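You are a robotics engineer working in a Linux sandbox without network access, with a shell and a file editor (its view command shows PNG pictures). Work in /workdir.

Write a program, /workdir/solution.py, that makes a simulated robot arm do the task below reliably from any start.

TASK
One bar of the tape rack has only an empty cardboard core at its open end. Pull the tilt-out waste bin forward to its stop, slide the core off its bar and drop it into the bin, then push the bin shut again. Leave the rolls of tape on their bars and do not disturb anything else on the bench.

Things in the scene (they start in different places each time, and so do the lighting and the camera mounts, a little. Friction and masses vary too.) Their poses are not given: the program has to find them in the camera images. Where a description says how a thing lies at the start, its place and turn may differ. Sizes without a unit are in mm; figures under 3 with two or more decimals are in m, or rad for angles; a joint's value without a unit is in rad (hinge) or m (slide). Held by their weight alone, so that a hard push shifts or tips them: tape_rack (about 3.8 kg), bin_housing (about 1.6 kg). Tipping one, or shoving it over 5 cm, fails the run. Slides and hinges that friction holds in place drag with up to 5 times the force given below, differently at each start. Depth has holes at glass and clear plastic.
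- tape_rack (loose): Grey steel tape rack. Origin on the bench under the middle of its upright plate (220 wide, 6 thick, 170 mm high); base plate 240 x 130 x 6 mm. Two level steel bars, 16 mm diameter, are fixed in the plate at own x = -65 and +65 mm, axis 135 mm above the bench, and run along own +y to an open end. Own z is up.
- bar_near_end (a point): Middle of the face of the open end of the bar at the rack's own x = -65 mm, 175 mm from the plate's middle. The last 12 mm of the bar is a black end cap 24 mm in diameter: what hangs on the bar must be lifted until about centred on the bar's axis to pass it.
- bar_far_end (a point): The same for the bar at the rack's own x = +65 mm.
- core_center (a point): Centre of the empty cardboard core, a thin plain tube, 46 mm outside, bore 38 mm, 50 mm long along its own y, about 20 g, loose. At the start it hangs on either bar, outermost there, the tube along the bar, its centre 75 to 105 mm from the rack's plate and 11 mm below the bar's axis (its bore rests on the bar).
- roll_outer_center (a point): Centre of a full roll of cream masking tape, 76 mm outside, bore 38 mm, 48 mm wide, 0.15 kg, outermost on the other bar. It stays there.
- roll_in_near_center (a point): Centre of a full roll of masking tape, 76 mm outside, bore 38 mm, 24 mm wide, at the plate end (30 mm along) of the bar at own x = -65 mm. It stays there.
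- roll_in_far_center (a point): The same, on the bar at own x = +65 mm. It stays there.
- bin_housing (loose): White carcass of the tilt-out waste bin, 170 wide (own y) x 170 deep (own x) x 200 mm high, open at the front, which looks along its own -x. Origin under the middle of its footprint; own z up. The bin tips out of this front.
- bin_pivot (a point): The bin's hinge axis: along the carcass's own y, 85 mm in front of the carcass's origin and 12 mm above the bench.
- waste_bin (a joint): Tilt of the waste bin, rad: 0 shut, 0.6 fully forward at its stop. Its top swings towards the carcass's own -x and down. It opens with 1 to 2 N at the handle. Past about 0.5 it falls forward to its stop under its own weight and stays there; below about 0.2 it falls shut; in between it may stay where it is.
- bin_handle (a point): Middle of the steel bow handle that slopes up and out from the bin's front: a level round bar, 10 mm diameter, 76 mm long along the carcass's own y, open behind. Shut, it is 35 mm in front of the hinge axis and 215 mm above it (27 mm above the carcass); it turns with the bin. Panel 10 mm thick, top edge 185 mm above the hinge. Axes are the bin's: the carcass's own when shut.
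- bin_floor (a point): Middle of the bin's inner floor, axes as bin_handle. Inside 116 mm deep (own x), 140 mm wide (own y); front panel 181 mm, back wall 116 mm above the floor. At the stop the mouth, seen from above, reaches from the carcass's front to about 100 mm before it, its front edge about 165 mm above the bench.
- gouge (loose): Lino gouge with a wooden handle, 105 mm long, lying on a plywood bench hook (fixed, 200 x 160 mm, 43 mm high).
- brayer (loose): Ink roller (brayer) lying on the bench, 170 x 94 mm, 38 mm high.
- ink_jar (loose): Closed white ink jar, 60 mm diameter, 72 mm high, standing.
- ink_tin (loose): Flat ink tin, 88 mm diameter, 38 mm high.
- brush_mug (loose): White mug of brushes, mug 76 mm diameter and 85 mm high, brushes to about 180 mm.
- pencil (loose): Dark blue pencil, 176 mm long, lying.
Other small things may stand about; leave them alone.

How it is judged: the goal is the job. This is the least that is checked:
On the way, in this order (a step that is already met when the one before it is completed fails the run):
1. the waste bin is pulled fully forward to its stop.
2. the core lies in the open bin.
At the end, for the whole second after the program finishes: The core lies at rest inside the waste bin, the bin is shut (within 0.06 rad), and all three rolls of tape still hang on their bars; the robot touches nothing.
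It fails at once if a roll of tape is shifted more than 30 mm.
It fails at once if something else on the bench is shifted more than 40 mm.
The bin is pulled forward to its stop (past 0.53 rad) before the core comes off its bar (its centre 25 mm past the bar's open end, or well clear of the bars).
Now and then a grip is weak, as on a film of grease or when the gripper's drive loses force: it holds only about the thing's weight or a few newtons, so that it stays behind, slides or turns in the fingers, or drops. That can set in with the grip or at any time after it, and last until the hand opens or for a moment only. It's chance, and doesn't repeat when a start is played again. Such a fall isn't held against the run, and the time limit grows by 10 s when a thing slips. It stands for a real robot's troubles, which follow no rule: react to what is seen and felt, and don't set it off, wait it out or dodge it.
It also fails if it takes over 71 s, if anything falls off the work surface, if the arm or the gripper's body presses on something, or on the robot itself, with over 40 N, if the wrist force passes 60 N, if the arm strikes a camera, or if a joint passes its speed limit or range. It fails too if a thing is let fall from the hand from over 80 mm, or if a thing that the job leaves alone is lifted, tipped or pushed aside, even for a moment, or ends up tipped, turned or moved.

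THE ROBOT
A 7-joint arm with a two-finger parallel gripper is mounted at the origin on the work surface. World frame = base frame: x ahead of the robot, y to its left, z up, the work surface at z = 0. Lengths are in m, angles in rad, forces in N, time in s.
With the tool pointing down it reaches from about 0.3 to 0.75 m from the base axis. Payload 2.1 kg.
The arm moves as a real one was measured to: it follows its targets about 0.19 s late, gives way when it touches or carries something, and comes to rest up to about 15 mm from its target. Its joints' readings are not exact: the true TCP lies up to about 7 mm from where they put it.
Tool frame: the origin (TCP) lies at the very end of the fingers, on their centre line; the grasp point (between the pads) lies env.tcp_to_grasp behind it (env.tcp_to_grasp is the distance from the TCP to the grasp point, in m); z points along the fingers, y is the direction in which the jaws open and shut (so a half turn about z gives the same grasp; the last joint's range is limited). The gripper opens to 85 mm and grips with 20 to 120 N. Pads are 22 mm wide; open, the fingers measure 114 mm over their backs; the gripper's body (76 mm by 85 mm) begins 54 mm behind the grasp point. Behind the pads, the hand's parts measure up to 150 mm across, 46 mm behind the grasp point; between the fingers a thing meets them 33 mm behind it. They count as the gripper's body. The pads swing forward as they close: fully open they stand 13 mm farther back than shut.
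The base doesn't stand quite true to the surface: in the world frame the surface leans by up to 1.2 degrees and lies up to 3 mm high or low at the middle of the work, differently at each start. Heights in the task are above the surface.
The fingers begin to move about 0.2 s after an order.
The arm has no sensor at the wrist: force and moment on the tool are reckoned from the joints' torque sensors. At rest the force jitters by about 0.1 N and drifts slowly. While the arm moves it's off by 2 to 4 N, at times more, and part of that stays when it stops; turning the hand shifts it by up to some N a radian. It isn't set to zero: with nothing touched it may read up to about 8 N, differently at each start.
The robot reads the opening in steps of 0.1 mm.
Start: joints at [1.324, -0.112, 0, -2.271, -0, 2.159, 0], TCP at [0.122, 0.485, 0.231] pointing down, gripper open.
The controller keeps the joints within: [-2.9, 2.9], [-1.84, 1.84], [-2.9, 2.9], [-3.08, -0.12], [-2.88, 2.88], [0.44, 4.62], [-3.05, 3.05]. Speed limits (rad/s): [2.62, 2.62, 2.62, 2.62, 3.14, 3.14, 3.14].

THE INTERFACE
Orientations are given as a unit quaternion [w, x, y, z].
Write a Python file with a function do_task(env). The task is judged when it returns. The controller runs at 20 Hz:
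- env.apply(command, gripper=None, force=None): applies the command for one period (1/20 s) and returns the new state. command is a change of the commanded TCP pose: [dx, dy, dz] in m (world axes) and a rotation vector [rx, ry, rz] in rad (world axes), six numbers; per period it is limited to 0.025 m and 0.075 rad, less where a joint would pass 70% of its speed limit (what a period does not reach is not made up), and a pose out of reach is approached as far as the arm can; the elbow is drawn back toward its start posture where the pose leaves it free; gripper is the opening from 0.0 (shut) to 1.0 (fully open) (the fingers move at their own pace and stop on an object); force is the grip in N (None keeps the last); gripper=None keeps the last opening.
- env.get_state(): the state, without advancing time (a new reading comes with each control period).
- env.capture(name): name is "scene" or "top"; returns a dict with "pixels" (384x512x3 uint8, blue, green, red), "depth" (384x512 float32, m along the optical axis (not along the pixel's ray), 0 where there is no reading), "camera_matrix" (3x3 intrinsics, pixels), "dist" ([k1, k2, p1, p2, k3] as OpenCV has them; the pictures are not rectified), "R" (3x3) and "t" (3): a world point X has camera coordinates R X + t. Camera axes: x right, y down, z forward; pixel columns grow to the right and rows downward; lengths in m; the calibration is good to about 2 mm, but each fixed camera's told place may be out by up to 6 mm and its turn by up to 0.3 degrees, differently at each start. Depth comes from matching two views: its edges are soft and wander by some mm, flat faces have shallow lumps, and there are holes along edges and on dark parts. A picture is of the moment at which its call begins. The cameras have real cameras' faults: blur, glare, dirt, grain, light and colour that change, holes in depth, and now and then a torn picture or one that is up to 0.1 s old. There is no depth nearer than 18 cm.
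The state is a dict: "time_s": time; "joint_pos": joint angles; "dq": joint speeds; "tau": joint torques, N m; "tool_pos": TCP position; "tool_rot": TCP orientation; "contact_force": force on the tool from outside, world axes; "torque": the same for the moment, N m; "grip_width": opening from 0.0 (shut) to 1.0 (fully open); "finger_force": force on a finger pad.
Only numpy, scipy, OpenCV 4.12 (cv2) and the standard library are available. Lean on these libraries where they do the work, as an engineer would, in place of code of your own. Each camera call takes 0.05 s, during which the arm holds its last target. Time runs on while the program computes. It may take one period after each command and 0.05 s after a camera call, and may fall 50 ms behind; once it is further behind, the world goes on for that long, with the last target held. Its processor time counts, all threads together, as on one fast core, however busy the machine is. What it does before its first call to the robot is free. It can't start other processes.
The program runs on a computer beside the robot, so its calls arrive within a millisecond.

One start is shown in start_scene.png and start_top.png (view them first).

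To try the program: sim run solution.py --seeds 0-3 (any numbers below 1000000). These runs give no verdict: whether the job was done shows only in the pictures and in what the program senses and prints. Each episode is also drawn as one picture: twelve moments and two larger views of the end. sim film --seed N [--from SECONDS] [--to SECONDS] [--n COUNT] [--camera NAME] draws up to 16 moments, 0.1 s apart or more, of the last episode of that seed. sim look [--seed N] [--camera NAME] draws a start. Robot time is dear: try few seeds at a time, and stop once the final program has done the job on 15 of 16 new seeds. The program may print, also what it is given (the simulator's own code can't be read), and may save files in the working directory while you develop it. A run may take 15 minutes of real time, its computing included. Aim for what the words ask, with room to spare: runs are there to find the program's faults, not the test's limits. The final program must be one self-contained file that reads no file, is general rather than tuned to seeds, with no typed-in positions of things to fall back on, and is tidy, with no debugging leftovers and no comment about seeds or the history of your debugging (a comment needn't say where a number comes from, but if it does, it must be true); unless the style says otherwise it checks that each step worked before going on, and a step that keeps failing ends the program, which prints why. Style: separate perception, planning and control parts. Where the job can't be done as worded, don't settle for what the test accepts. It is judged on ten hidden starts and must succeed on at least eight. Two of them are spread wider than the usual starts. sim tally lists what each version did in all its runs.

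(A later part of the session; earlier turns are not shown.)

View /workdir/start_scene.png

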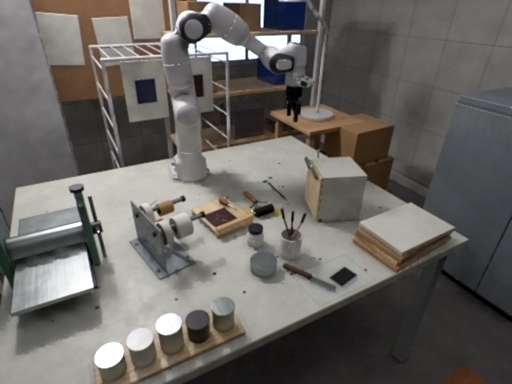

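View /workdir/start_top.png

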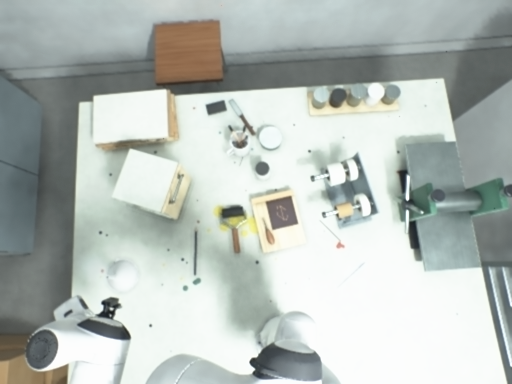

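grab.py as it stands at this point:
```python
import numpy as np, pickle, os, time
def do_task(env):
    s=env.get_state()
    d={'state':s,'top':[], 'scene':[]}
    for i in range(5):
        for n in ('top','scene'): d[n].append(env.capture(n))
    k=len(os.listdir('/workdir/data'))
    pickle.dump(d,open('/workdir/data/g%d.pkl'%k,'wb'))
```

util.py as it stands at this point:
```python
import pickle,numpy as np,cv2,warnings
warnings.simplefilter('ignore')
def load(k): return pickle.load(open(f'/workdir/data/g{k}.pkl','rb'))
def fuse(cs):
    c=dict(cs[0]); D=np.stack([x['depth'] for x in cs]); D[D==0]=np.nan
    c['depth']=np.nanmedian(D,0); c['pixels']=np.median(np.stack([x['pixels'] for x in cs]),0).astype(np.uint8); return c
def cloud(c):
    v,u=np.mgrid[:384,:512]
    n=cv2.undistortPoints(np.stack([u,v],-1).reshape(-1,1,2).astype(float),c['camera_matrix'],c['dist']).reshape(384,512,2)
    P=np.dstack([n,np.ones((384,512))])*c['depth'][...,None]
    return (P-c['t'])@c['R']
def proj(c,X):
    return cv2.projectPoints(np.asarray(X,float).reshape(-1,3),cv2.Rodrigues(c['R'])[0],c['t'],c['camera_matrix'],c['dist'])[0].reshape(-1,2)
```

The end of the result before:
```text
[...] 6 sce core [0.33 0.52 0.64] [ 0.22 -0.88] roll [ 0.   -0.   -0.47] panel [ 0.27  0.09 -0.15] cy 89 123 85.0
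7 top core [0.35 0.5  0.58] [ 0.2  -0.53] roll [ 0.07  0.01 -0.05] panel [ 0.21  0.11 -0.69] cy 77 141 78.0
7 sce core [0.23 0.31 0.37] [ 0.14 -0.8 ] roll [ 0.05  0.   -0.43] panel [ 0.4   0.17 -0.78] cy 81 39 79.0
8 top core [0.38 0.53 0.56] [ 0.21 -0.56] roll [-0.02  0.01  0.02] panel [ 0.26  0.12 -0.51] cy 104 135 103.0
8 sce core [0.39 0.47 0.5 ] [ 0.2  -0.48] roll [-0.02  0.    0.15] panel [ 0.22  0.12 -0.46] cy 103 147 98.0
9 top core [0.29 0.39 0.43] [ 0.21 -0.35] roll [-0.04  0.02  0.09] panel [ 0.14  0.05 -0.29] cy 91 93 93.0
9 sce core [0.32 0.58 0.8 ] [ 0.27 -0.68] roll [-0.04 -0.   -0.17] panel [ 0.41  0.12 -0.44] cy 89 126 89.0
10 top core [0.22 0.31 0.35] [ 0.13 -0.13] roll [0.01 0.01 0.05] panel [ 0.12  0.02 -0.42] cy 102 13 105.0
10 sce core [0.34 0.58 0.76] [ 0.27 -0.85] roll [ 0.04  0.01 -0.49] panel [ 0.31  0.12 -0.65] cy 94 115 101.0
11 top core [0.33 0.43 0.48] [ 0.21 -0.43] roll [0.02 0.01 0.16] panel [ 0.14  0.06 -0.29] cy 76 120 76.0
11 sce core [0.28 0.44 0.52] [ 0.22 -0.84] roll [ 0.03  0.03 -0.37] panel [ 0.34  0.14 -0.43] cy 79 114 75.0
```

```bash
cd /workdir; cat > solution.py <<'E'
"""Take the empty core off the tape rack and put it into the tilt-out waste bin.

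Perception  fits shape models of the rack, the bin, the core and the robot's own hand to depth.
Planning    turns what was found into hand poses.
Control     follows those poses, trims the arm's resting error and stops on unexpected force.
Task        strings the steps together, checks each one and repeats it if it did not work.

All poses are in the world frame as the scene camera sees it. The top camera is registered to
that frame, and the arm is tied to it by looking at the hand before each close approach.
"""
from collections import deque

import cv2
import numpy as np
from scipy.optimize import least_squares
from scipy.spatial.transform import Rotation

# Sizes from the task description (m, rad).
BAR_X, BAR_Z, BAR_LEN, BAR_R = 0.065, 0.135, 0.175, 0.008
CAP_R, CAP_LEN = 0.012, 0.012
CORE_R, CORE_BORE_R, CORE_LEN = 0.023, 0.019, 0.050
HANG_Z = BAR_Z - 0.011
ROLL_R = 0.038
BOX_HALF, BOX_H = 0.085, 0.200
HINGE = np.array([-0.085, 0.0, 0.012])
HANDLE = np.array([-0.035, 0.0, 0.215])
BIN_STOP = 0.6
MAX_GAP = 0.085
PERIOD = 0.05

X, Y, Z = np.eye(3)


class TaskError(Exception):
    """A step that cannot be completed."""


# ======================================================================== geometry

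def rot(axis, angle=1.0):
    return Rotation.from_rotvec(np.asarray(axis, float) * angle).as_matrix()


def rotvec(R):
    return Rotation.from_matrix(R).as_rotvec()


def wrap(angle):
    return (angle + np.pi) % (2 * np.pi) - np.pi


class Frame:
    """A rigid pose: rotation matrix R and origin p."""

    def __init__(self, R, p):
        self.R, self.p = np.array(R, float), np.array(p, float)

    def to_world(self, points):
        return np.asarray(points) @ self.R.T + self.p

    def to_local(self, points):
        return (np.asarray(points) - self.p) @ self.R

    def child(self, p, R=np.eye(3)):
        return Frame(self.R @ R, self.to_world(p))

    def shifted(self, delta):
        return Frame(self.R, self.p + delta)

    @property
    def yaw(self):
        return np.arctan2(self.R[1, 0], self.R[0, 0])


def tilted_bin(housing, tilt):
    """The bin's own frame, on its hinge."""
    return housing.child(HINGE, rot(-Y, tilt))


def within(points, low, high):
    return ((points > low) & (points < high)).all(-1)


# ======================================================================== perception: shapes
# Each sd_ function gives the signed distance of points (N x 3) from a shape's surface.

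def sd_extrusion(across, along):
    return np.hypot(np.maximum(across, 0), np.maximum(along, 0)) + np.minimum(np.maximum(across, along), 0)


def sd_box(P, centre, half):
    q = np.abs(P - centre) - half
    return sd_extrusion(sd_extrusion(q[:, 0], q[:, 1]), q[:, 2])


def sd_cylinder(P, centre, radius, length):
    """A cylinder along y."""
    q = P - centre
    return sd_extrusion(np.hypot(q[:, 0], q[:, 2]) - radius, np.abs(q[:, 1]) - length / 2)


def sd_link(P, a, b, radius, half_width):
    """A finger link from a to b in the yz plane."""
    q, ab = P[:, 1:] - a, np.subtract(b, a)
    along = np.clip(q @ ab / (ab @ ab), 0, 1)
    return sd_extrusion(np.linalg.norm(q - along[:, None] * ab, axis=1) - radius, np.abs(P[:, 0]) - half_width)


def sd_rack(P, side, core_y, roll_y):
    """The rack with the core on the bar at x = side * BAR_X."""
    mirrored = np.c_[np.abs(P[:, 0]), P[:, 1:]]
    return np.min([sd_box(P, [0, 0, 0.085], [0.110, 0.003, 0.085]),
                   sd_cylinder(P, [side * BAR_X, core_y, HANG_Z], CORE_R, CORE_LEN),
                   sd_cylinder(P, [-side * BAR_X, roll_y, HANG_Z], ROLL_R, 0.048),
                   sd_cylinder(mirrored, [BAR_X, 0.030, HANG_Z], ROLL_R, 0.024),
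                   sd_cylinder(mirrored, [BAR_X, BAR_LEN / 2, BAR_Z], BAR_R, BAR_LEN),
                   sd_cylinder(mirrored, [BAR_X, BAR_LEN - CAP_LEN / 2, BAR_Z], CAP_R, CAP_LEN)], 0)


def sd_bin(P, tilt):
    """The carcass and the bin, in the carcass's frame."""
    Q = (P - HINGE) @ rot(-Y, tilt)
    mirrored = np.c_[Q[:, 0], np.abs(Q[:, 1]), Q[:, 2]]
    return np.min([sd_box(P, [0, 0, BOX_H / 2], [BOX_HALF, BOX_HALF, BOX_H / 2]),
                   sd_box(Q, [-0.005, 0, 0.090], [0.005, BOX_HALF, 0.095]),
                   sd_box(mirrored, [0.058, 0.072, 0.060], [0.058, 0.002, 0.060]),
                   sd_cylinder(Q, HANDLE, 0.005, 0.076)], 0)


def finger_joints(gap):
    """Joints of one finger's linkage as (y, z) in the tool frame, for a gap between the pads."""
    inner_root, outer_root = np.array([0.0132, -0.1017]), np.array([0.0306, -0.1077])
    inner, driver, coupler = 0.0575, 0.0317, 0.0476
    swing = gap / 2 - 0.0055
    inner_tip = inner_root + [swing, np.sqrt(inner ** 2 - swing ** 2)]
    outer_tip = inner_tip + [0.018, -0.0065]
    dy, dz = outer_tip - outer_root
    span = np.hypot(dy, dz)
    angle = np.arctan2(dz, dy) - np.arccos((driver ** 2 + span ** 2 - coupler ** 2) / (2 * driver * span))
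    knuckle = outer_root + driver * np.array([np.cos(angle), np.sin(angle)])
    return inner_root, inner_tip, outer_root, knuckle, outer_tip


def sd_hand(P, gap):
    """The gripper, in the tool frame."""
    Q = np.c_[P[:, 0], np.abs(P[:, 1]), P[:, 2]]
    inner_root, inner_tip, outer_root, knuckle, outer_tip = finger_joints(gap)
    return np.min([sd_cylinder(Q[:, [0, 2, 1]], [0, -0.157, 0], 0.0375, 0.044),
                   sd_box(Q, [0, 0, -0.115], [0.016, 0.039, 0.025]),
                   sd_link(Q, outer_root, knuckle, 0.006, 0.011),
                   sd_link(Q, knuckle, outer_tip, 0.005, 0.011),
                   sd_link(Q, inner_root, inner_tip, 0.006, 0.0175),
                   sd_link(Q, outer_tip, inner_tip + [0, 0.008], 0.005, 0.012),
                   sd_link(Q, inner_tip + [0, 0.005], inner_tip + [-0.002, 0.040], 0.005, 0.011)], 0)


def robust_fit(residual, start, scales=(0.006, 0.0025)):
    """Least squares that ignores outliers; also gives the share of points near the surface."""
    x = np.array(start, float)
    for scale in scales:
        x = least_squares(residual, x, loss="cauchy", f_scale=scale, x_scale=0.01,
                          max_nfev=15, xtol=1e-4, ftol=1e-4).x
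    return x, np.mean(np.abs(residual(x)) < 0.004)


def thinned(points, count=1500):
    return points[::len(points) // count + 1]


# ======================================================================== perception: cameras

WORK_LOW, WORK_HIGH = np.array([0.15, -0.70]), np.array([0.95, 0.75])
CELL = 0.005


class Camera:
    """One fixed camera, with a pose that can be corrected."""

    def __init__(self, env, name):
        self.env, self.name = env, name
        shot = env.capture(name)
        self.K, self.dist = np.asarray(shot["camera_matrix"], float), np.asarray(shot["dist"], float)
        R, t = np.asarray(shot["R"]), np.asarray(shot["t"])
        self.pose = Frame(R.T, -R.T @ t)
        rows, cols = np.indices(shot["depth"].shape, dtype=np.float32)
        flat = cv2.undistortPoints(np.dstack([cols, rows]).reshape(-1, 1, 2), self.K, self.dist)
        self.rays = np.dstack([flat.reshape(*rows.shape, 2), np.ones_like(rows)])

    def look(self, count=3):
        return View(self, [self.env.capture(self.name) for _ in range(count)])

    def project(self, points):
        local = self.pose.to_local(points).reshape(-1, 3)
        return cv2.projectPoints(local, np.zeros(3), np.zeros(3), self.K, self.dist)[0].reshape(-1, 2)


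class View:
    """The per-pixel median of a few pictures, which removes grain and torn pictures."""

    def __init__(self, camera, shots):
        self.camera = camera
        count = len(shots)
        depths = np.sort([shot["depth"] for shot in shots], 0)
        readings = (depths > 0).sum(0)
        middle = np.minimum(count - readings + (readings - 1) // 2, count - 1)
        valid = 2 * readings > count
        self.depth = np.where(valid, np.take_along_axis(depths, middle[None], 0)[0], np.inf).astype(np.float32)
        # Soft edges leave readings hanging behind an object's outline.
        self.solid = valid & (self.depth < cv2.erode(self.depth, np.ones((3, 3), np.uint8)) + 0.015)
        colour = np.sort([shot["pixels"] for shot in shots], 0)[count // 2].astype(np.float32) + 2
        self.log_red_blue = np.log(colour[..., 2] / colour[..., 0])

    def points(self, mask=True):
        mask = self.solid & mask
        return self.camera.pose.to_world(self.rays_at(mask))

    def rays_at(self, mask):
        return self.camera.rays[mask] * self.depth[mask, None]

    def warmth(self, bench):
        """How much redder than the bench each pixel is; cardboard gives about 0.45."""
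        P = bench.to_local(self.points())
        bare = within(P, [*WORK_LOW, -0.008], [*WORK_HIGH, 0.008])
        return self.log_red_blue - np.median(self.log_red_blue[self.solid][bare])


# ======================================================================== perception: things

def fit_bench(points):
    P = thinned(points[within(points[:, :2], WORK_LOW, WORK_HIGH)], 8000)
    A, plane = np.c_[P[:, :2], np.ones(len(P))], np.zeros(3)
    for band in (0.03, 0.015, 0.008, 0.005, 0.005):
        near = np.abs(A @ plane - P[:, 2]) < band
        plane = np.linalg.lstsq(A[near], P[near, 2], rcond=None)[0]
    return Frame(rot([plane[1], -plane[0], 0]), [0, 0, plane[2]])


def height_map(points, bench):
    P = bench.to_local(points)
    P = P[within(P, [*WORK_LOW, 0], [*WORK_HIGH, 0.26])]
    heights = np.zeros(np.ceil((WORK_HIGH - WORK_LOW) / CELL).astype(int) + 1, np.float32)
    np.maximum.at(heights, tuple(((P[:, :2] - WORK_LOW) / CELL).astype(int).T), P[:, 2].astype(np.float32))
    return heights


def cell_xy(cells):
    return WORK_LOW + (np.asarray(cells) + 0.5) * CELL


def search_rack(heights):
    """Rough place and turn of the rack, and the core's bar, by matching its outline at bar height."""
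    tall = ((heights > 0.105) & (heights < 0.185)).astype(np.float32)
    middle, half = np.array([0, 0.08]), 30
    size = (2 * half + 1,) * 2
    grid = (np.indices(size).reshape(2, -1).T - half) * CELL + middle
    matches = []
    for side in (-1, 1):
        section = sd_rack(np.c_[grid, np.full(len(grid), BAR_Z - 0.003)], side, 0.09, 0.09)
        outline = (section < 0.003).reshape(size).astype(np.float32)
        template = (2 * outline - cv2.dilate(outline, np.ones((11, 11), np.uint8))) / outline.sum()
        for degrees in range(0, 360, 6):
            turned = cv2.warpAffine(template, cv2.getRotationMatrix2D((half, half), degrees, 1), size)
            _, score, _, (col, row) = cv2.minMaxLoc(cv2.filter2D(tall, -1, turned, borderType=cv2.BORDER_CONSTANT))
            matches.append((score, row, col, np.radians(degrees), side))
    _, row, col, yaw, side = max(matches)
    return cell_xy([row, col]) - rot(Z, yaw)[:2, :2] @ middle, yaw, side


def search_housing(heights):
    """Rough place and turn of the carcass: a square top with the handle standing above one side."""
    top = (np.abs(heights - BOX_H) < 0.012).astype(np.uint8)
    top = cv2.morphologyEx(top, cv2.MORPH_CLOSE, np.ones((3, 3), np.uint8))
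    top = cv2.morphologyEx(top, cv2.MORPH_OPEN, np.ones((7, 7), np.uint8))
    count, labels, stats, _ = cv2.connectedComponentsWithStats(top)
    if count < 2:
        raise TaskError("the waste bin is not to be seen")
    label = 1 + np.argmin(np.abs(stats[1:, cv2.CC_STAT_AREA] * CELL ** 2 - (2 * BOX_HALF) ** 2))
    centre, _, degrees = cv2.minAreaRect(np.argwhere(labels == label).astype(np.float32))
    above = cell_xy(np.argwhere(heights > BOX_H + 0.012)) - cell_xy(centre)

    def handle_cells(yaw):
        return within(above @ rot(Z, yaw)[:2, :2], [-0.135, -0.045], [-0.090, 0.045]).sum()

    return cell_xy(centre), max(np.radians(degrees) + np.arange(4) * np.pi / 2, key=handle_cells)


def fit_rack(points, guess, side, core_y):
    P = guess.to_local(points)
    P = thinned(P[within(P, [-0.13, -0.03, 0.085], [0.13, 0.20, 0.19])])
    if len(P) < 150:
        raise TaskError("the tape rack is not to be seen")
    x, share = robust_fit(lambda x: sd_rack((P - x[:3]) @ rot(Z, x[3]), side, core_y, x[4]), [0, 0, 0, 0, 0.09])
    if share < 0.5:
        raise TaskError("the tape rack does not match its model")
    return guess.child(x[:3], rot(Z, x[3]))


def fit_housing(points, guess, tilt=0.0):
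    P = guess.to_local(points)
    P = thinned(P[within(P, [-0.26, -0.11, 0.03], [0.11, 0.11, 0.25])], 3000)
    P = P[sd_bin(P, tilt) < 0.03]
    if len(P) < 150:
        raise TaskError("the waste bin is not to be seen")
    x, share = robust_fit(lambda x: sd_bin((P - x[:3]) @ rot(Z, x[3]), tilt), np.zeros(4))
    if share < 0.5:
        raise TaskError("the waste bin does not match its model")
    return guess.child(x[:3], rot(Z, x[3]))


def measure_tilt(points, housing):
    """The tilt whose bin explains most of the points in front of the carcass."""
    P = housing.to_local(points)
    P = thinned(P[within(P, [-0.26, -0.09, 0.08], [-BOX_HALF - 0.003, 0.09, 0.24])])
    tilts = np.arange(-0.02, BIN_STOP + 0.07, 0.01)
    return tilts[np.argmax([np.exp(-(sd_bin(P, tilt) / 0.004) ** 2).sum() for tilt in tilts])]


def find_core_on_bar(camera, warmth, rack, side):
    """Place of the core along one bar, and its warmth, from the colour along the bar's top."""
    step = 0.001
    along = np.arange(0.030, BAR_LEN + CORE_LEN / 2, step)
    line = np.c_[np.full_like(along, side * BAR_X), along, np.full_like(along, HANG_Z + CORE_R)]
    pixels = camera.project(rack.to_world(line)).astype(np.float32)
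    profile = cv2.remap(warmth, pixels[None], None, cv2.INTER_LINEAR)[0]
    width = round(CORE_LEN / step)
    means = np.convolve(profile, np.ones(width) / width, "valid")
    return along[np.argmax(means)] + CORE_LEN / 2, means.max()


def fit_hand(points, tool, gap):
    """How far the hand is seen from the pose `tool`, or None if it is not seen well."""
    P = tool.to_local(points)
    P = P[within(P, [-0.06, -0.095, -0.175], [0.06, 0.095, 0.008])]
    if len(P) < 100:
        return None
    shift, share = robust_fit(lambda x: sd_hand(P - x, gap), np.zeros(3), (0.008, 0.003))
    return tool.R @ shift if share > 0.5 and np.linalg.norm(shift) < 0.025 else None


class Scene:
    """What the cameras know: the bench, the rack, the carcass and the core's bar."""

    def __init__(self, env):
        self.top, self.front = Camera(env, "top"), Camera(env, "scene")
        top, front = self.top.look(5), self.front.look(5)
        bench = fit_bench(top.points())
        heights = height_map(top.points(), bench)
        rack_xy, rack_yaw, self.side = search_rack(heights)
        housing_xy, housing_yaw = search_housing(heights)
        rack = fit_rack(top.points(), bench.child([*rack_xy, 0], rot(Z, rack_yaw)), self.side, 0.09)
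        warmth = top.warmth(bench)
        on_bar = {side: find_core_on_bar(self.top, warmth, rack, side) for side in (-1, 1)}
        self.side = max(on_bar, key=lambda side: on_bar[side][1])
        self.core_y, self.core_warmth = on_bar[self.side]

        landmarks = []
        for view in (top, front):
            points = view.points()
            self.bench = fit_bench(points)
            self.rack = fit_rack(points, self.bench.child([*rack_xy, 0], rot(Z, rack_yaw)), self.side, self.core_y)
            self.housing = fit_housing(points, self.bench.child([*housing_xy, 0], rot(Z, housing_yaw)))
            landmarks.append(np.r_[self.rack.to_world([[x, 0.09, z] for x in (-0.1, 0.1) for z in (0.03, 0.23)]),
                                   self.housing.to_world([[-0.09, y, z] for y in (-0.1, 0.1) for z in (0.1, 0.3)])])
        self._register_top(*landmarks)
        points = np.r_[top.points(), front.points()]
        self.rack = fit_rack(points, self.rack, self.side, self.core_y)
        self.housing = fit_housing(points, self.housing)
        self.first_views = top, front

    def _register_top(self, seen_from_top, seen_from_front):
        source, target = seen_from_top.mean(0), seen_from_front.mean(0)
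        R = Rotation.align_vectors(seen_from_front - target, seen_from_top - source)[0].as_matrix()
        self.top.pose = Frame(R, target - R @ source).child(self.top.pose.p, self.top.pose.R)

    def bin_tilt(self):
        points = np.r_[self.top.look().points(), self.front.look().points()]
        self.housing = fit_housing(points, self.housing, measure_tilt(points, self.housing))
        return measure_tilt(points, self.housing)


# ======================================================================== planning

TRANSIT_Z = 0.30
CAGE_GAP = 0.026
CORE_GAP = 0.074
RELEASE_GAP = 0.058
HAND_DOWN = np.diag([1.0, -1.0, -1.0])


def hand_pose(frame, point, R, ahead):
    """The hand turned by R in `frame`, its TCP `ahead` beyond a point of that frame."""
    pose = frame.child(point, R @ HAND_DOWN)
    return pose.child(Z * ahead)


def backed_off(pose, distance):
    return pose.child(-Z * distance)


def raised(pose, height=TRANSIT_Z):
    return pose.shifted(Z * max(height - pose.p[2], 0))


def handle_pose(housing, tilt):
    """Fingers either side of the handle; the hand leans half as far as the bin."""
    handle = HINGE + rot(-Y, tilt) @ HANDLE
    return hand_pose(housing, handle, rot(-Y, 0.15 + tilt / 2) @ rot(Z, -np.pi / 2), 0.015)


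def bar_pose(rack, side, along, height, ahead):
    return hand_pose(rack, [side * BAR_X, along, height], rot(Z, np.pi / 2), ahead)


def drop_pose(housing, ahead):
    point = HINGE + rot(-Y, BIN_STOP) @ [0.045, 0, 0.135]
    return hand_pose(housing, point, rot(-Y, 0.4), ahead)


# ======================================================================== control

class Arm:
    """Moves the hand in the scene camera's frame."""

    LAG_STEPS = 4
    TRIM_GAIN = 2.5
    TRIM_LIMIT = np.array([0.03] * 3 + [0.08] * 3)
    TRIM_DEADBAND = np.array([0.0005] * 3 + [0.003] * 3)

    def __init__(self, env):
        self.env = env
        self.state = env.get_state()
        self.offset = np.zeros(3)
        self.command = self.pose
        self.goals = deque([self.command] * self.LAG_STEPS, self.LAG_STEPS)
        self.trim = np.zeros(6)
        self.opening, self.grip_force = 1.0, 25.0

    @property
    def pose(self):
        R = Rotation.from_quat(self.state["tool_rot"], scalar_first=True).as_matrix()
        return Frame(R, self.state["tool_pos"] + self.offset)

    @property
    def goal(self):
        return self.goals[-1].shifted(self.offset)

    @property
    def gap(self):
        return self.state["grip_width"] * MAX_GAP

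    @property
    def force(self):
        return np.asarray(self.state["contact_force"])

    def refresh(self):
        self.state = self.env.get_state()

    def set_gap(self, gap):
        self.opening = gap / MAX_GAP

    def step(self, goal):
        """One period towards `goal`; slow motion integrates the error against the delayed goal."""
        goal = goal.shifted(-self.offset)
        due, pose = self.goals[0], self.pose.shifted(-self.offset)
        speed = np.linalg.norm(goal.p - due.p) / (self.LAG_STEPS * PERIOD)
        error = np.r_[due.p - pose.p, rotvec(due.R @ pose.R.T)]
        error -= np.clip(error, -self.TRIM_DEADBAND, self.TRIM_DEADBAND)
        self.trim += error * self.TRIM_GAIN * PERIOD / (1 + (speed / 0.08) ** 2)
        self.trim = np.clip(self.trim, -self.TRIM_LIMIT, self.TRIM_LIMIT)
        self.goals.append(goal)
        command = Frame(rot(self.trim[3:]) @ goal.R, goal.p + self.trim[:3])
        change = np.r_[command.p - self.command.p, rotvec(command.R @ self.command.R.T)]
        self.command = command
        self.state = self.env.apply(change, gripper=self.opening, force=self.grip_force)

    def follow(self, path, duration, stop=None):
        """Ease along path(0..1); False if stop() ended the move early."""
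        steps = int(np.ceil(duration / PERIOD))
        for u in np.arange(1, steps + 1) / steps:
            self.step(path(u * u * (3 - 2 * u)))
            if stop and stop():
                self.halt()
                return False
        return True

    def move(self, target, speed=0.28, stop=None):
        """A straight move at a mean speed."""
        start = self.goal
        turn = rotvec(target.R @ start.R.T)
        duration = max(np.linalg.norm(target.p - start.p) / speed, np.linalg.norm(turn) / 0.8, 0.3)
        return self.follow(lambda u: Frame(rot(turn, u) @ start.R, start.p + u * (target.p - start.p)), duration, stop)

    def settle(self, tolerance=0.002, timeout=1.2, stop=None):
        """Wait until the hand rests on its goal; False if stop() came first."""
        goal = self.goal
        for count in range(round(timeout / PERIOD)):
            before = self.pose.p
            self.step(goal)
            if stop and stop():
                self.halt()
                return False
            now = self.pose.p
            if count > 2 and np.linalg.norm(now - goal.p) < tolerance and np.linalg.norm(now - before) < 0.0004:
                break
        return True

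    def halt(self):
        """Give up the rest of a move: the goal returns to where the hand is."""
        start, here = self.goal, self.pose
        steps = int(np.linalg.norm(here.p - start.p) / 0.015) + 1
        for u in np.arange(1, steps + 1) / steps:
            self.goals.extend([here.shifted(-self.offset)] * self.LAG_STEPS)
            self.step(Frame(start.R, start.p + u * (here.p - start.p)))

    def grip(self, gap):
        """Open or close towards a gap and wait for the fingers to stop."""
        self.set_gap(gap)
        goal = self.goal
        for count in range(30):
            before = self.gap
            self.step(goal)
            if count > 6 and abs(self.gap - before) < 0.0003:
                break

    def pressed(self, limit):
        """A stop condition: the force has changed by more than `limit` from now."""
        rest = self.force
        return lambda: np.linalg.norm(self.force - rest) > limit


# ======================================================================== task

class Job:
    def __init__(self, env):
        self.arm, self.scene = Arm(env), Scene(env)
        self.park = raised(self.arm.pose)
        self.pad = env.tcp_to_grasp

    def say(self, text):
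        print(f"[{self.arm.state['time_s']:5.1f} s] {text}")

    def travel(self, target, stop=None):
        arm = self.arm
        if arm.goal.p[2] < TRANSIT_Z - 0.02 and not arm.move(raised(arm.goal), stop=stop):
            return False
        return arm.move(raised(target), stop=stop) and arm.move(target, 0.2, stop)

    def align_hand(self):
        """Look at the resting hand and correct the offset between the arm and the camera."""
        arm = self.arm
        arm.settle(0.004)
        for _ in range(3):
            before = arm.pose.p
            view = self.scene.front.look()
            arm.refresh()
            shift = fit_hand(view.points(), Frame(arm.pose.R, (before + arm.pose.p) / 2), arm.gap)
            if shift is not None:
                arm.offset = arm.offset + shift
                self.say(f"offset {np.round(arm.offset * 1000, 1)}")
                return
        raise TaskError("the hand is not to be seen where the arm reports it")

    def swing_bin(self, start, end):
        arm, housing = self.arm, self.scene.housing
        at_handle = handle_pose(housing, start)
        above = backed_off(at_handle, 0.045)
        arm.set_gap(CAGE_GAP + 0.01)
        self.travel(above)
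        self.align_hand()
        arm.move(above)
        guard = arm.pressed(8)
        if arm.move(at_handle, 0.06, guard) and arm.settle(stop=guard):
            arm.set_gap(CAGE_GAP)
            guard = arm.pressed(14)
            if arm.follow(lambda u: handle_pose(housing, start + u * (end - start)), 2.4, guard):
                arm.settle(stop=guard)
        arm.grip(CAGE_GAP + 0.01)
        arm.move(backed_off(arm.goal, 0.045), 0.1)

    def run(self):
        arm, scene = self.arm, self.scene
        self.swing_bin(0, BIN_STOP)
        pose = lambda y, z: bar_pose(scene.rack, scene.side, y, z, self.pad - 0.002)
        grasp = pose(scene.core_y, HANG_Z)
        arm.set_gap(CORE_GAP)
        self.travel(backed_off(grasp, 0.06))
        self.align_hand()
        self.say(f"tilt {scene.bin_tilt()}")
        arm.move(backed_off(grasp, 0.06))
        guard = arm.pressed(8)
        print(arm.move(grasp, 0.06, guard) and arm.settle(stop=guard))
        arm.grip(0)
        self.say(f"gap {arm.gap}")
        scene.front.look()
        guard = arm.pressed(8)
        print(arm.move(pose(scene.core_y, BAR_Z), 0.03, guard), arm.move(pose(0.13, BAR_Z), 0.05, guard), arm.settle(stop=guard))
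        scene.front.look()
        ok = arm.move(pose(BAR_LEN + 0.045, BAR_Z), 0.04, guard) and arm.settle(stop=guard)
        self.say(f"off {ok} {arm.gap}")
        scene.front.look()
        drop = drop_pose(scene.housing, self.pad)
        self.travel(backed_off(drop, 0.13))
        self.align_hand()
        guard = arm.pressed(8)
        print(arm.move(drop, 0.08, guard) and arm.settle(stop=guard))
        scene.front.look()
        arm.grip(RELEASE_GAP)
        arm.move(backed_off(drop, 0.13), 0.15)
        self.travel(self.park)
        arm.settle(0.01)
        self.say(f"tilt {scene.bin_tilt()}")
        self.swing_bin(BIN_STOP, 0.02)
        arm.move(raised(arm.goal))
        self.say(f"tilt {scene.bin_tilt()}")


def do_task(env):
    try:
        Job(env).run()
    except TaskError as error:
        print(f"Stopped: {error}")
E
cat > rec.py <<'E'

# ---- development recorder (appended to a copy of the program)
import pickle as _pk, os as _os
_main = do_task
class _Rec:
    def __init__(s, env): s.env=env; s.tcp_to_grasp=env.tcp_to_grasp; s.log=[]; s.shots=[]
    def get_state(s): return s.env.get_state()
    def apply(s,c,gripper=None,force=None):
        st=s.env.apply(c,gripper=gripper,force=force); a=_J[0].arm; s.log.append((st,a.goal.p,a.pose.p,a.trim.copy(),gripper)); return st
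    def capture(s,n):
        st=s.env.get_state(); c=s.env.capture(n); s.shots.append((n,st,c,_J[0].arm.offset.copy() if hasattr(_J[0],'arm') else np.zeros(3))); return c
_J=[None]; _init=Job.__init__
def _i(self,env): _J[0]=self; _init(self,env)
Job.__init__=_i
def do_task(env):
    r=_Rec(env)
    try: _main(r)
    finally:
        k=len([x for x in _os.listdir('/workdir/data') if x[0]=='r']); print('rec',k)
        _pk.dump((r.log,r.shots),open('/workdir/data/r%d.pkl'%k,'wb'))
E
cat > go.sh <<'E'
cat solution.py rec.py > dev.py; sim run dev.py --seeds $1
E
cat > off.py <<'E'
import pickle,time,numpy as np,cv2
from solution import *
np.set_printoptions(precision=1,suppress=True,linewidth=200)
class Fake:
    def __init__(s,d): s.d=d; s.i={'top':0,'scene':0}
    def capture(s,n): s.i[n]+=1; return s.d[n][(s.i[n]-1)%len(s.d[n])]
def loadrun(k):
    log,shots=pickle.load(open(f'/workdir/data/r{k}.pkl','rb'))
    sc=Scene(Fake({n:[c for m,_,c,_ in shots if m==n] for n in('top','scene')}))
    groups=[]
    for n,st,c,o in shots:
        if groups and groups[-1]['n']==n and st['time_s']-groups[-1]['t1']<0.07: groups[-1]['c'].append(c); groups[-1]['t1']=st['time_s']
        else: groups.append(dict(n=n,t=st['time_s'],t1=st['time_s'],st=st,c=[c],off=o))
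    for g in groups:
        g['v']=View(sc.top if g['n']=='top' else sc.front,g['c']); g['bgr']=np.median([c['pixels'] for c in g['c']],0).astype(np.uint8)
        g['T']=Frame(Rotation.from_quat(g['st']['tool_rot'],scalar_first=True).as_matrix(),g['st']['tool_pos']); g['gap']=g['st']['grip_width']*.085
    return log,groups,sc
def crop(g,P,lines=(),w=40,S=6):
    cam=g['v'].camera; u0=np.clip((cam.project(P)[0]-w).astype(int),0,[512-2*w,384-2*w])
    im=cv2.resize(g['bgr'][u0[1]:u0[1]+2*w,u0[0]:u0[0]+2*w],None,fx=S,fy=S,interpolation=cv2.INTER_CUBIC)
    im=cv2.normalize(im,None,0,255,cv2.NORM_MINMAX)
    for L in lines: cv2.polylines(im,[(((cam.project(L)-u0+.5)*S-.5)*16).astype(np.int32)],False,(0,0,255),1,cv2.LINE_AA,4)
    cv2.putText(im,'%s %.1f'%(g['n'],g['t']),(5,20),0,.6,(0,255,255),2)
    return im
def sheet(ims,n=4,name='v.png'):
    ims=list(ims)+[ims[0]*0]*(-len(ims)%n); cv2.imwrite(name,np.vstack([np.hstack(ims[i:i+n]) for i in range(0,len(ims),n)]))
def trace(log,a=0,b=99,s=3):
    for st,g,p,tr,gr in log[::s]:
        if a<st['time_s']<b: print('%.2f'%st['time_s'],g*1e3,(p-g)*1e3,'trim',tr[:3]*1e3,'F',st['contact_force'],'gap %.1f ff %.1f'%(st['grip_width']*85,st['finger_force']))
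if __name__=='__main__':
    for k in range(12):
        t=time.process_time(); s=Scene(Fake(pickle.load(open(f'data/g{k}.pkl','rb'))))
        print(k,s.side,'%.0f %.2f'%(s.core_y*1e3,s.core_warmth),s.rack.p*1e3,'%.1f'%np.degrees(s.rack.yaw),s.housing.p*1e3,'%.1f'%np.degrees(s.housing.yaw),'%.2f'%s.bin_tilt(),'%.1f'%(time.process_time()-t))
E
export OMP_NUM_THREADS=1 OPENBLAS_NUM_THREADS=1; python3 off.py && sh go.sh 4
```

```text
0 1 103 0.45 [ 472.6 -250.3    1.5] -12.6 [460.6 425.4  14.5] 84.6 -0.02 1.0
1 -1 89 0.48 [ 590.6 -235.4   -5.5] 11.9 [501.5 420.6  -3.2] 95.9 0.00 1.0
2 1 97 0.52 [ 419.7 -361.9   -5. ] -11.1 [461.7 373.9   8.7] 74.1 0.00 1.0
3 -1 90 0.41 [ 566.1 -341.9   -6.8] 3.8 [536.  448.7  -3.5] 93.7 -0.02 1.0
4 -1 86 0.43 [ 544.4 -336.6    9.3] -11.2 [499.6 473.6   6.6] 80.0 0.00 0.9
5 1 104 0.43 [ 483.3 -346.8   -6.7] -5.9 [534.9 467.5   5.9] 86.3 0.00 0.9
6 -1 90 0.45 [ 488.5 -368.9   -2.5] 9.8 [588.7 409.   -6.9] 63.5 -0.01 1.0
7 1 79 0.49 [ 546.  -262.9    1.3] -3.6 [590.8 384.8   3.6] 89.2 0.00 0.9
8 -1 100 0.47 [ 568.3 -278.1   -0.5] -7.7 [473.2 381.1  10.5] 63.8 0.00 1.0
9 -1 93 0.38 [ 459.4 -255.     4.3] -8.1 [513.2 311.6   1.7] 81.9 0.00 1.0
10 -1 105 0.30 [ 457.1 -287.4    0.8] -13.6 [499.9 501.1  -5.9] 75.0 0.02 1.0
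11 -1 79 0.43 [ 511.6 -263.    -1.4] -10.1 [613.2 299.    2.4] 80.7 -0.02 1.0
seed 4: stopped at 44.28 s: the program stopped with an error, or used up its computing time (44.28 s, 0.68 s of it while the program computed)
  peaks (forces smoothed over 0.04 s; joint_speed as a share of its limit): {'wrist_N': 2.63, 'joint_speed': 0.47}
  printed:
    Traceback (most recent call last):
      File "/workdir/dev.py", line 641, in do_task
        _pk.dump((r.log,r.shots),open('/workdir/data/r%d.pkl'%k,'wb'))
        ~~~~~~~~^^^^^^^^^^^^^^^^^^^^^^^^^^^^^^^^^^^^^^^^^^^^^^^^^^^^^^
    OSError: [Errno 27] File too large
    [  5.0 s] offset [-6.3  5.5 -1.3]
    [ 15.5 s] offset [-2.3  5.5  4.2]
    [ 15.5 s] tilt 0.61
    True
    [ 18.6 s] gap 0.043940222482435606
    True True True
    [ 23.1 s] off True 0.043940222482435606
    [ 26.5 s] offset [-5.9  6.5  2.9]
    True
    [ 33.2 s] tilt 0.61
    [ 37.4 s] offset [-5.2  1.2  2.3]
    [ 44.0 s] tilt 0.009999999999999998
    rec 0
seed 4 drawn, picture: /workdir/pics/film_15_4.png
1 run
```

View /workdir/pics/film_15_4.png

```bash
cd /workdir; ls -la data/r*; rm data/r0.pkl; sim film --seed 4 --from 26 --to 33.5 --n 4 --camera top; sim film --seed 4 --from 26 --to 31 --n 4 --camera bogus
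```

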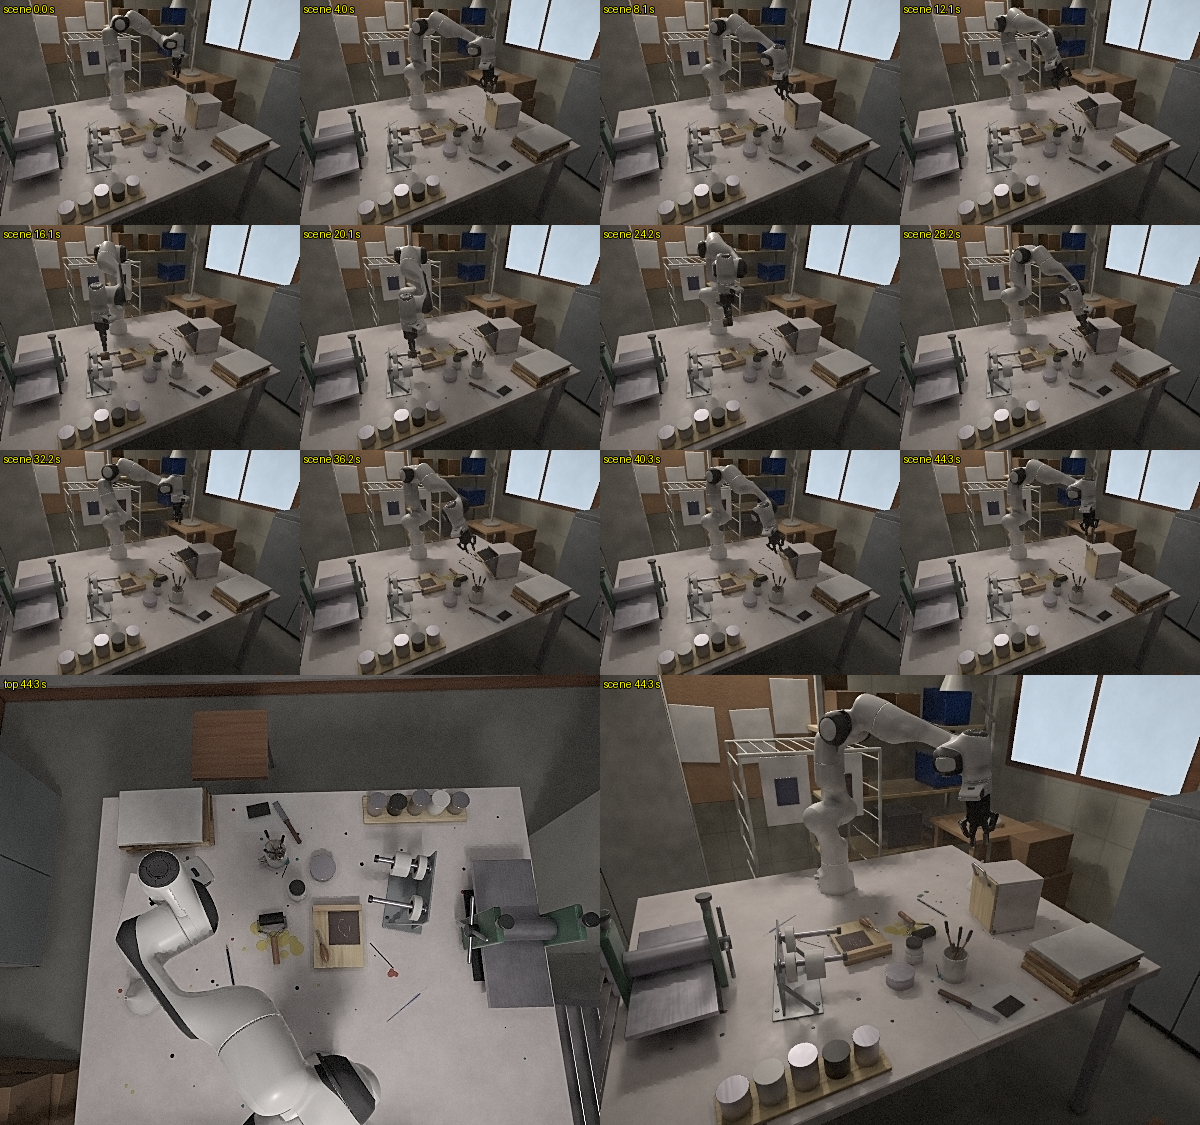

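```text
-rw-r--r-- 1 agent agent 67108864 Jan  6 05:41 data/r0.pkl
picture: /workdir/pics/part_0_4.png
refused: cameras: scene, top
```

```bash
cd /workdir; export OMP_NUM_THREADS=1 OPENBLAS_NUM_THREADS=1
python3 - <<'E'
s=open('rec.py').read()
s=s.replace("        _pk.dump((r.log,r.shots),open('/workdir/data/r%d.pkl'%k,'wb'))","        _os.mkdir('/workdir/data/r%d'%k); _pk.dump(r.log,open('/workdir/data/r%d/log'%k,'wb'))\n        for i in range(0,len(r.shots),30): _pk.dump(r.shots[i:i+30],open('/workdir/data/r%d/s%03d'%(k,i),'wb'))")
open('rec.py','w').write(s)
s=open('off.py').read()
s=s.replace("log,shots=pickle.load(open(f'/workdir/data/r{k}.pkl','rb'))","import glob; log=pickle.load(open(f'/workdir/data/r{k}/log','rb')); shots=sum((pickle.load(open(f,'rb')) for f in sorted(glob.glob(f'/workdir/data/r{k}/s*'))),[])")
open('off.py','w').write(s)
s=open('solution.py').read()
s=s.replace('''    return np.min([sd_box(P, [0, 0, BOX_H / 2], [BOX_HALF, BOX_HALF, BOX_H / 2]),
                   sd_box(Q, [-0.005, 0, 0.090], [0.005, BOX_HALF, 0.095]),
''','''    sides_and_top = sd_box(P, [-BOX_HALF, 0, 0], [2 * BOX_HALF, BOX_HALF, BOX_H])
    panel_face = -0.010 if tilt < BIN_STOP / 2 else 0.0  # the face turned to the cameras
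    return np.min([np.hypot(sides_and_top, np.maximum(-BOX_HALF - P[:, 0], 0)),
                   sd_box(Q, [panel_face, 0, 0.090], [0, BOX_HALF, 0.095]),
''')
open('solution.py','w').write(s)
E
python3 off.py; sh go.sh 1-2; df -h /workdir
```

```text
0 1 103 0.45 [ 471.3 -247.     2.2] -13.5 [461.6 435.5  14. ] 84.3 -0.01 0.9
1 -1 89 0.48 [ 590.7 -235.4   -5.6] 11.9 [501.5 420.6  -3.2] 95.8 0.00 0.9
2 1 97 0.52 [ 419.6 -362.2   -5.1] -11.1 [461.6 373.7   8.7] 74.2 -0.01 0.9
3 -1 90 0.41 [ 564.9 -339.8   -6.5] 2.9 [535.4 458.1  -4. ] 93.9 0.00 0.8
4 -1 86 0.43 [ 544.5 -337.3    9. ] -11.3 [499.7 473.1   6.7] 80.1 0.00 0.9
5 1 104 0.43 [ 483.4 -348.1   -7. ] -5.9 [535.  467.3   6. ] 86.5 -0.01 0.9
6 -1 90 0.45 [ 487.6 -366.5   -2.2] 9.1 [591.3 414.2  -7.3] 63.7 -0.02 1.0
7 1 79 0.49 [ 546.  -263.1    1.3] -3.5 [590.8 384.9   3.6] 89.3 -0.01 0.9
8 -1 100 0.47 [ 567.7 -276.6   -0.1] -8.1 [476.2 387.1  10.2] 64.1 -0.02 0.9
9 -1 93 0.38 [ 459.4 -255.1    4.2] -8.0 [513.2 311.5   1.7] 81.9 -0.01 0.9
10 -1 105 0.30 [ 457.5 -290.2    0.3] -13.1 [500.2 502.2  -5.5] 75.0 0.00 0.8
11 -1 79 0.43 [ 512.6 -260.4   -1. ] -9.6 [614.8 308.    1.9] 80.8 -0.01 0.9
seed 1: ran (46.5 s, 0.9 s of it while the program computed)
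  peaks (forces smoothed over 0.04 s; joint_speed as a share of its limit): {'wrist_N': 2.66, 'joint_speed': 0.42}
  printed:
    [  4.8 s] offset [-1.1  5.4 -8.8]
    [ 15.7 s] offset [ 2.7  3.1 -5. ]
    [ 15.7 s] tilt 0.57
    True
    [ 18.9 s] gap 0.044070608899297425
    True True True
    [ 24.8 s] off True 0.043940222482435606
    [ 27.6 s] offset [ 1.1  2.3 -3. ]
    True
    [ 34.4 s] tilt 0.57
    [ 38.5 s] offset [-0.2  6.7 -9.7]
    [ 44.8 s] tilt 0.06
    rec 1
seed 2: ran (46.52 s, 0.92 s of it while the program computed)
  peaks (forces smoothed over 0.04 s; joint_speed as a share of its limit): {'wrist_N': 2.94, 'joint_speed': 0.48}
  printed:
    [  4.5 s] offset [-4.7  2.9 -4.9]
    [ 15.8 s] offset [-1.   6.2 -0.1]
    [ 15.8 s] tilt 0.59
    True
    [ 18.9 s] gap 0.044070608899297425
    True True True
    [ 23.5 s] off True 0.044070608899297425
    [ 26.9 s] offset [-4.2  2.3  3.1]
    True
    [ 33.6 s] tilt 0.59
    [ 37.7 s] offset [-2.   7.6 -2.4]
    [ 44.7 s] tilt -0.01
    rec 0
seed 1 drawn, picture: /workdir/pics/film_17_1.png
seed 2 drawn, picture: /workdir/pics/film_17_2.png
2 run
Filesystem      Size  Used Avail Use% Mounted on
/dev/vda        252G  2.6G   79G   4% /
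```

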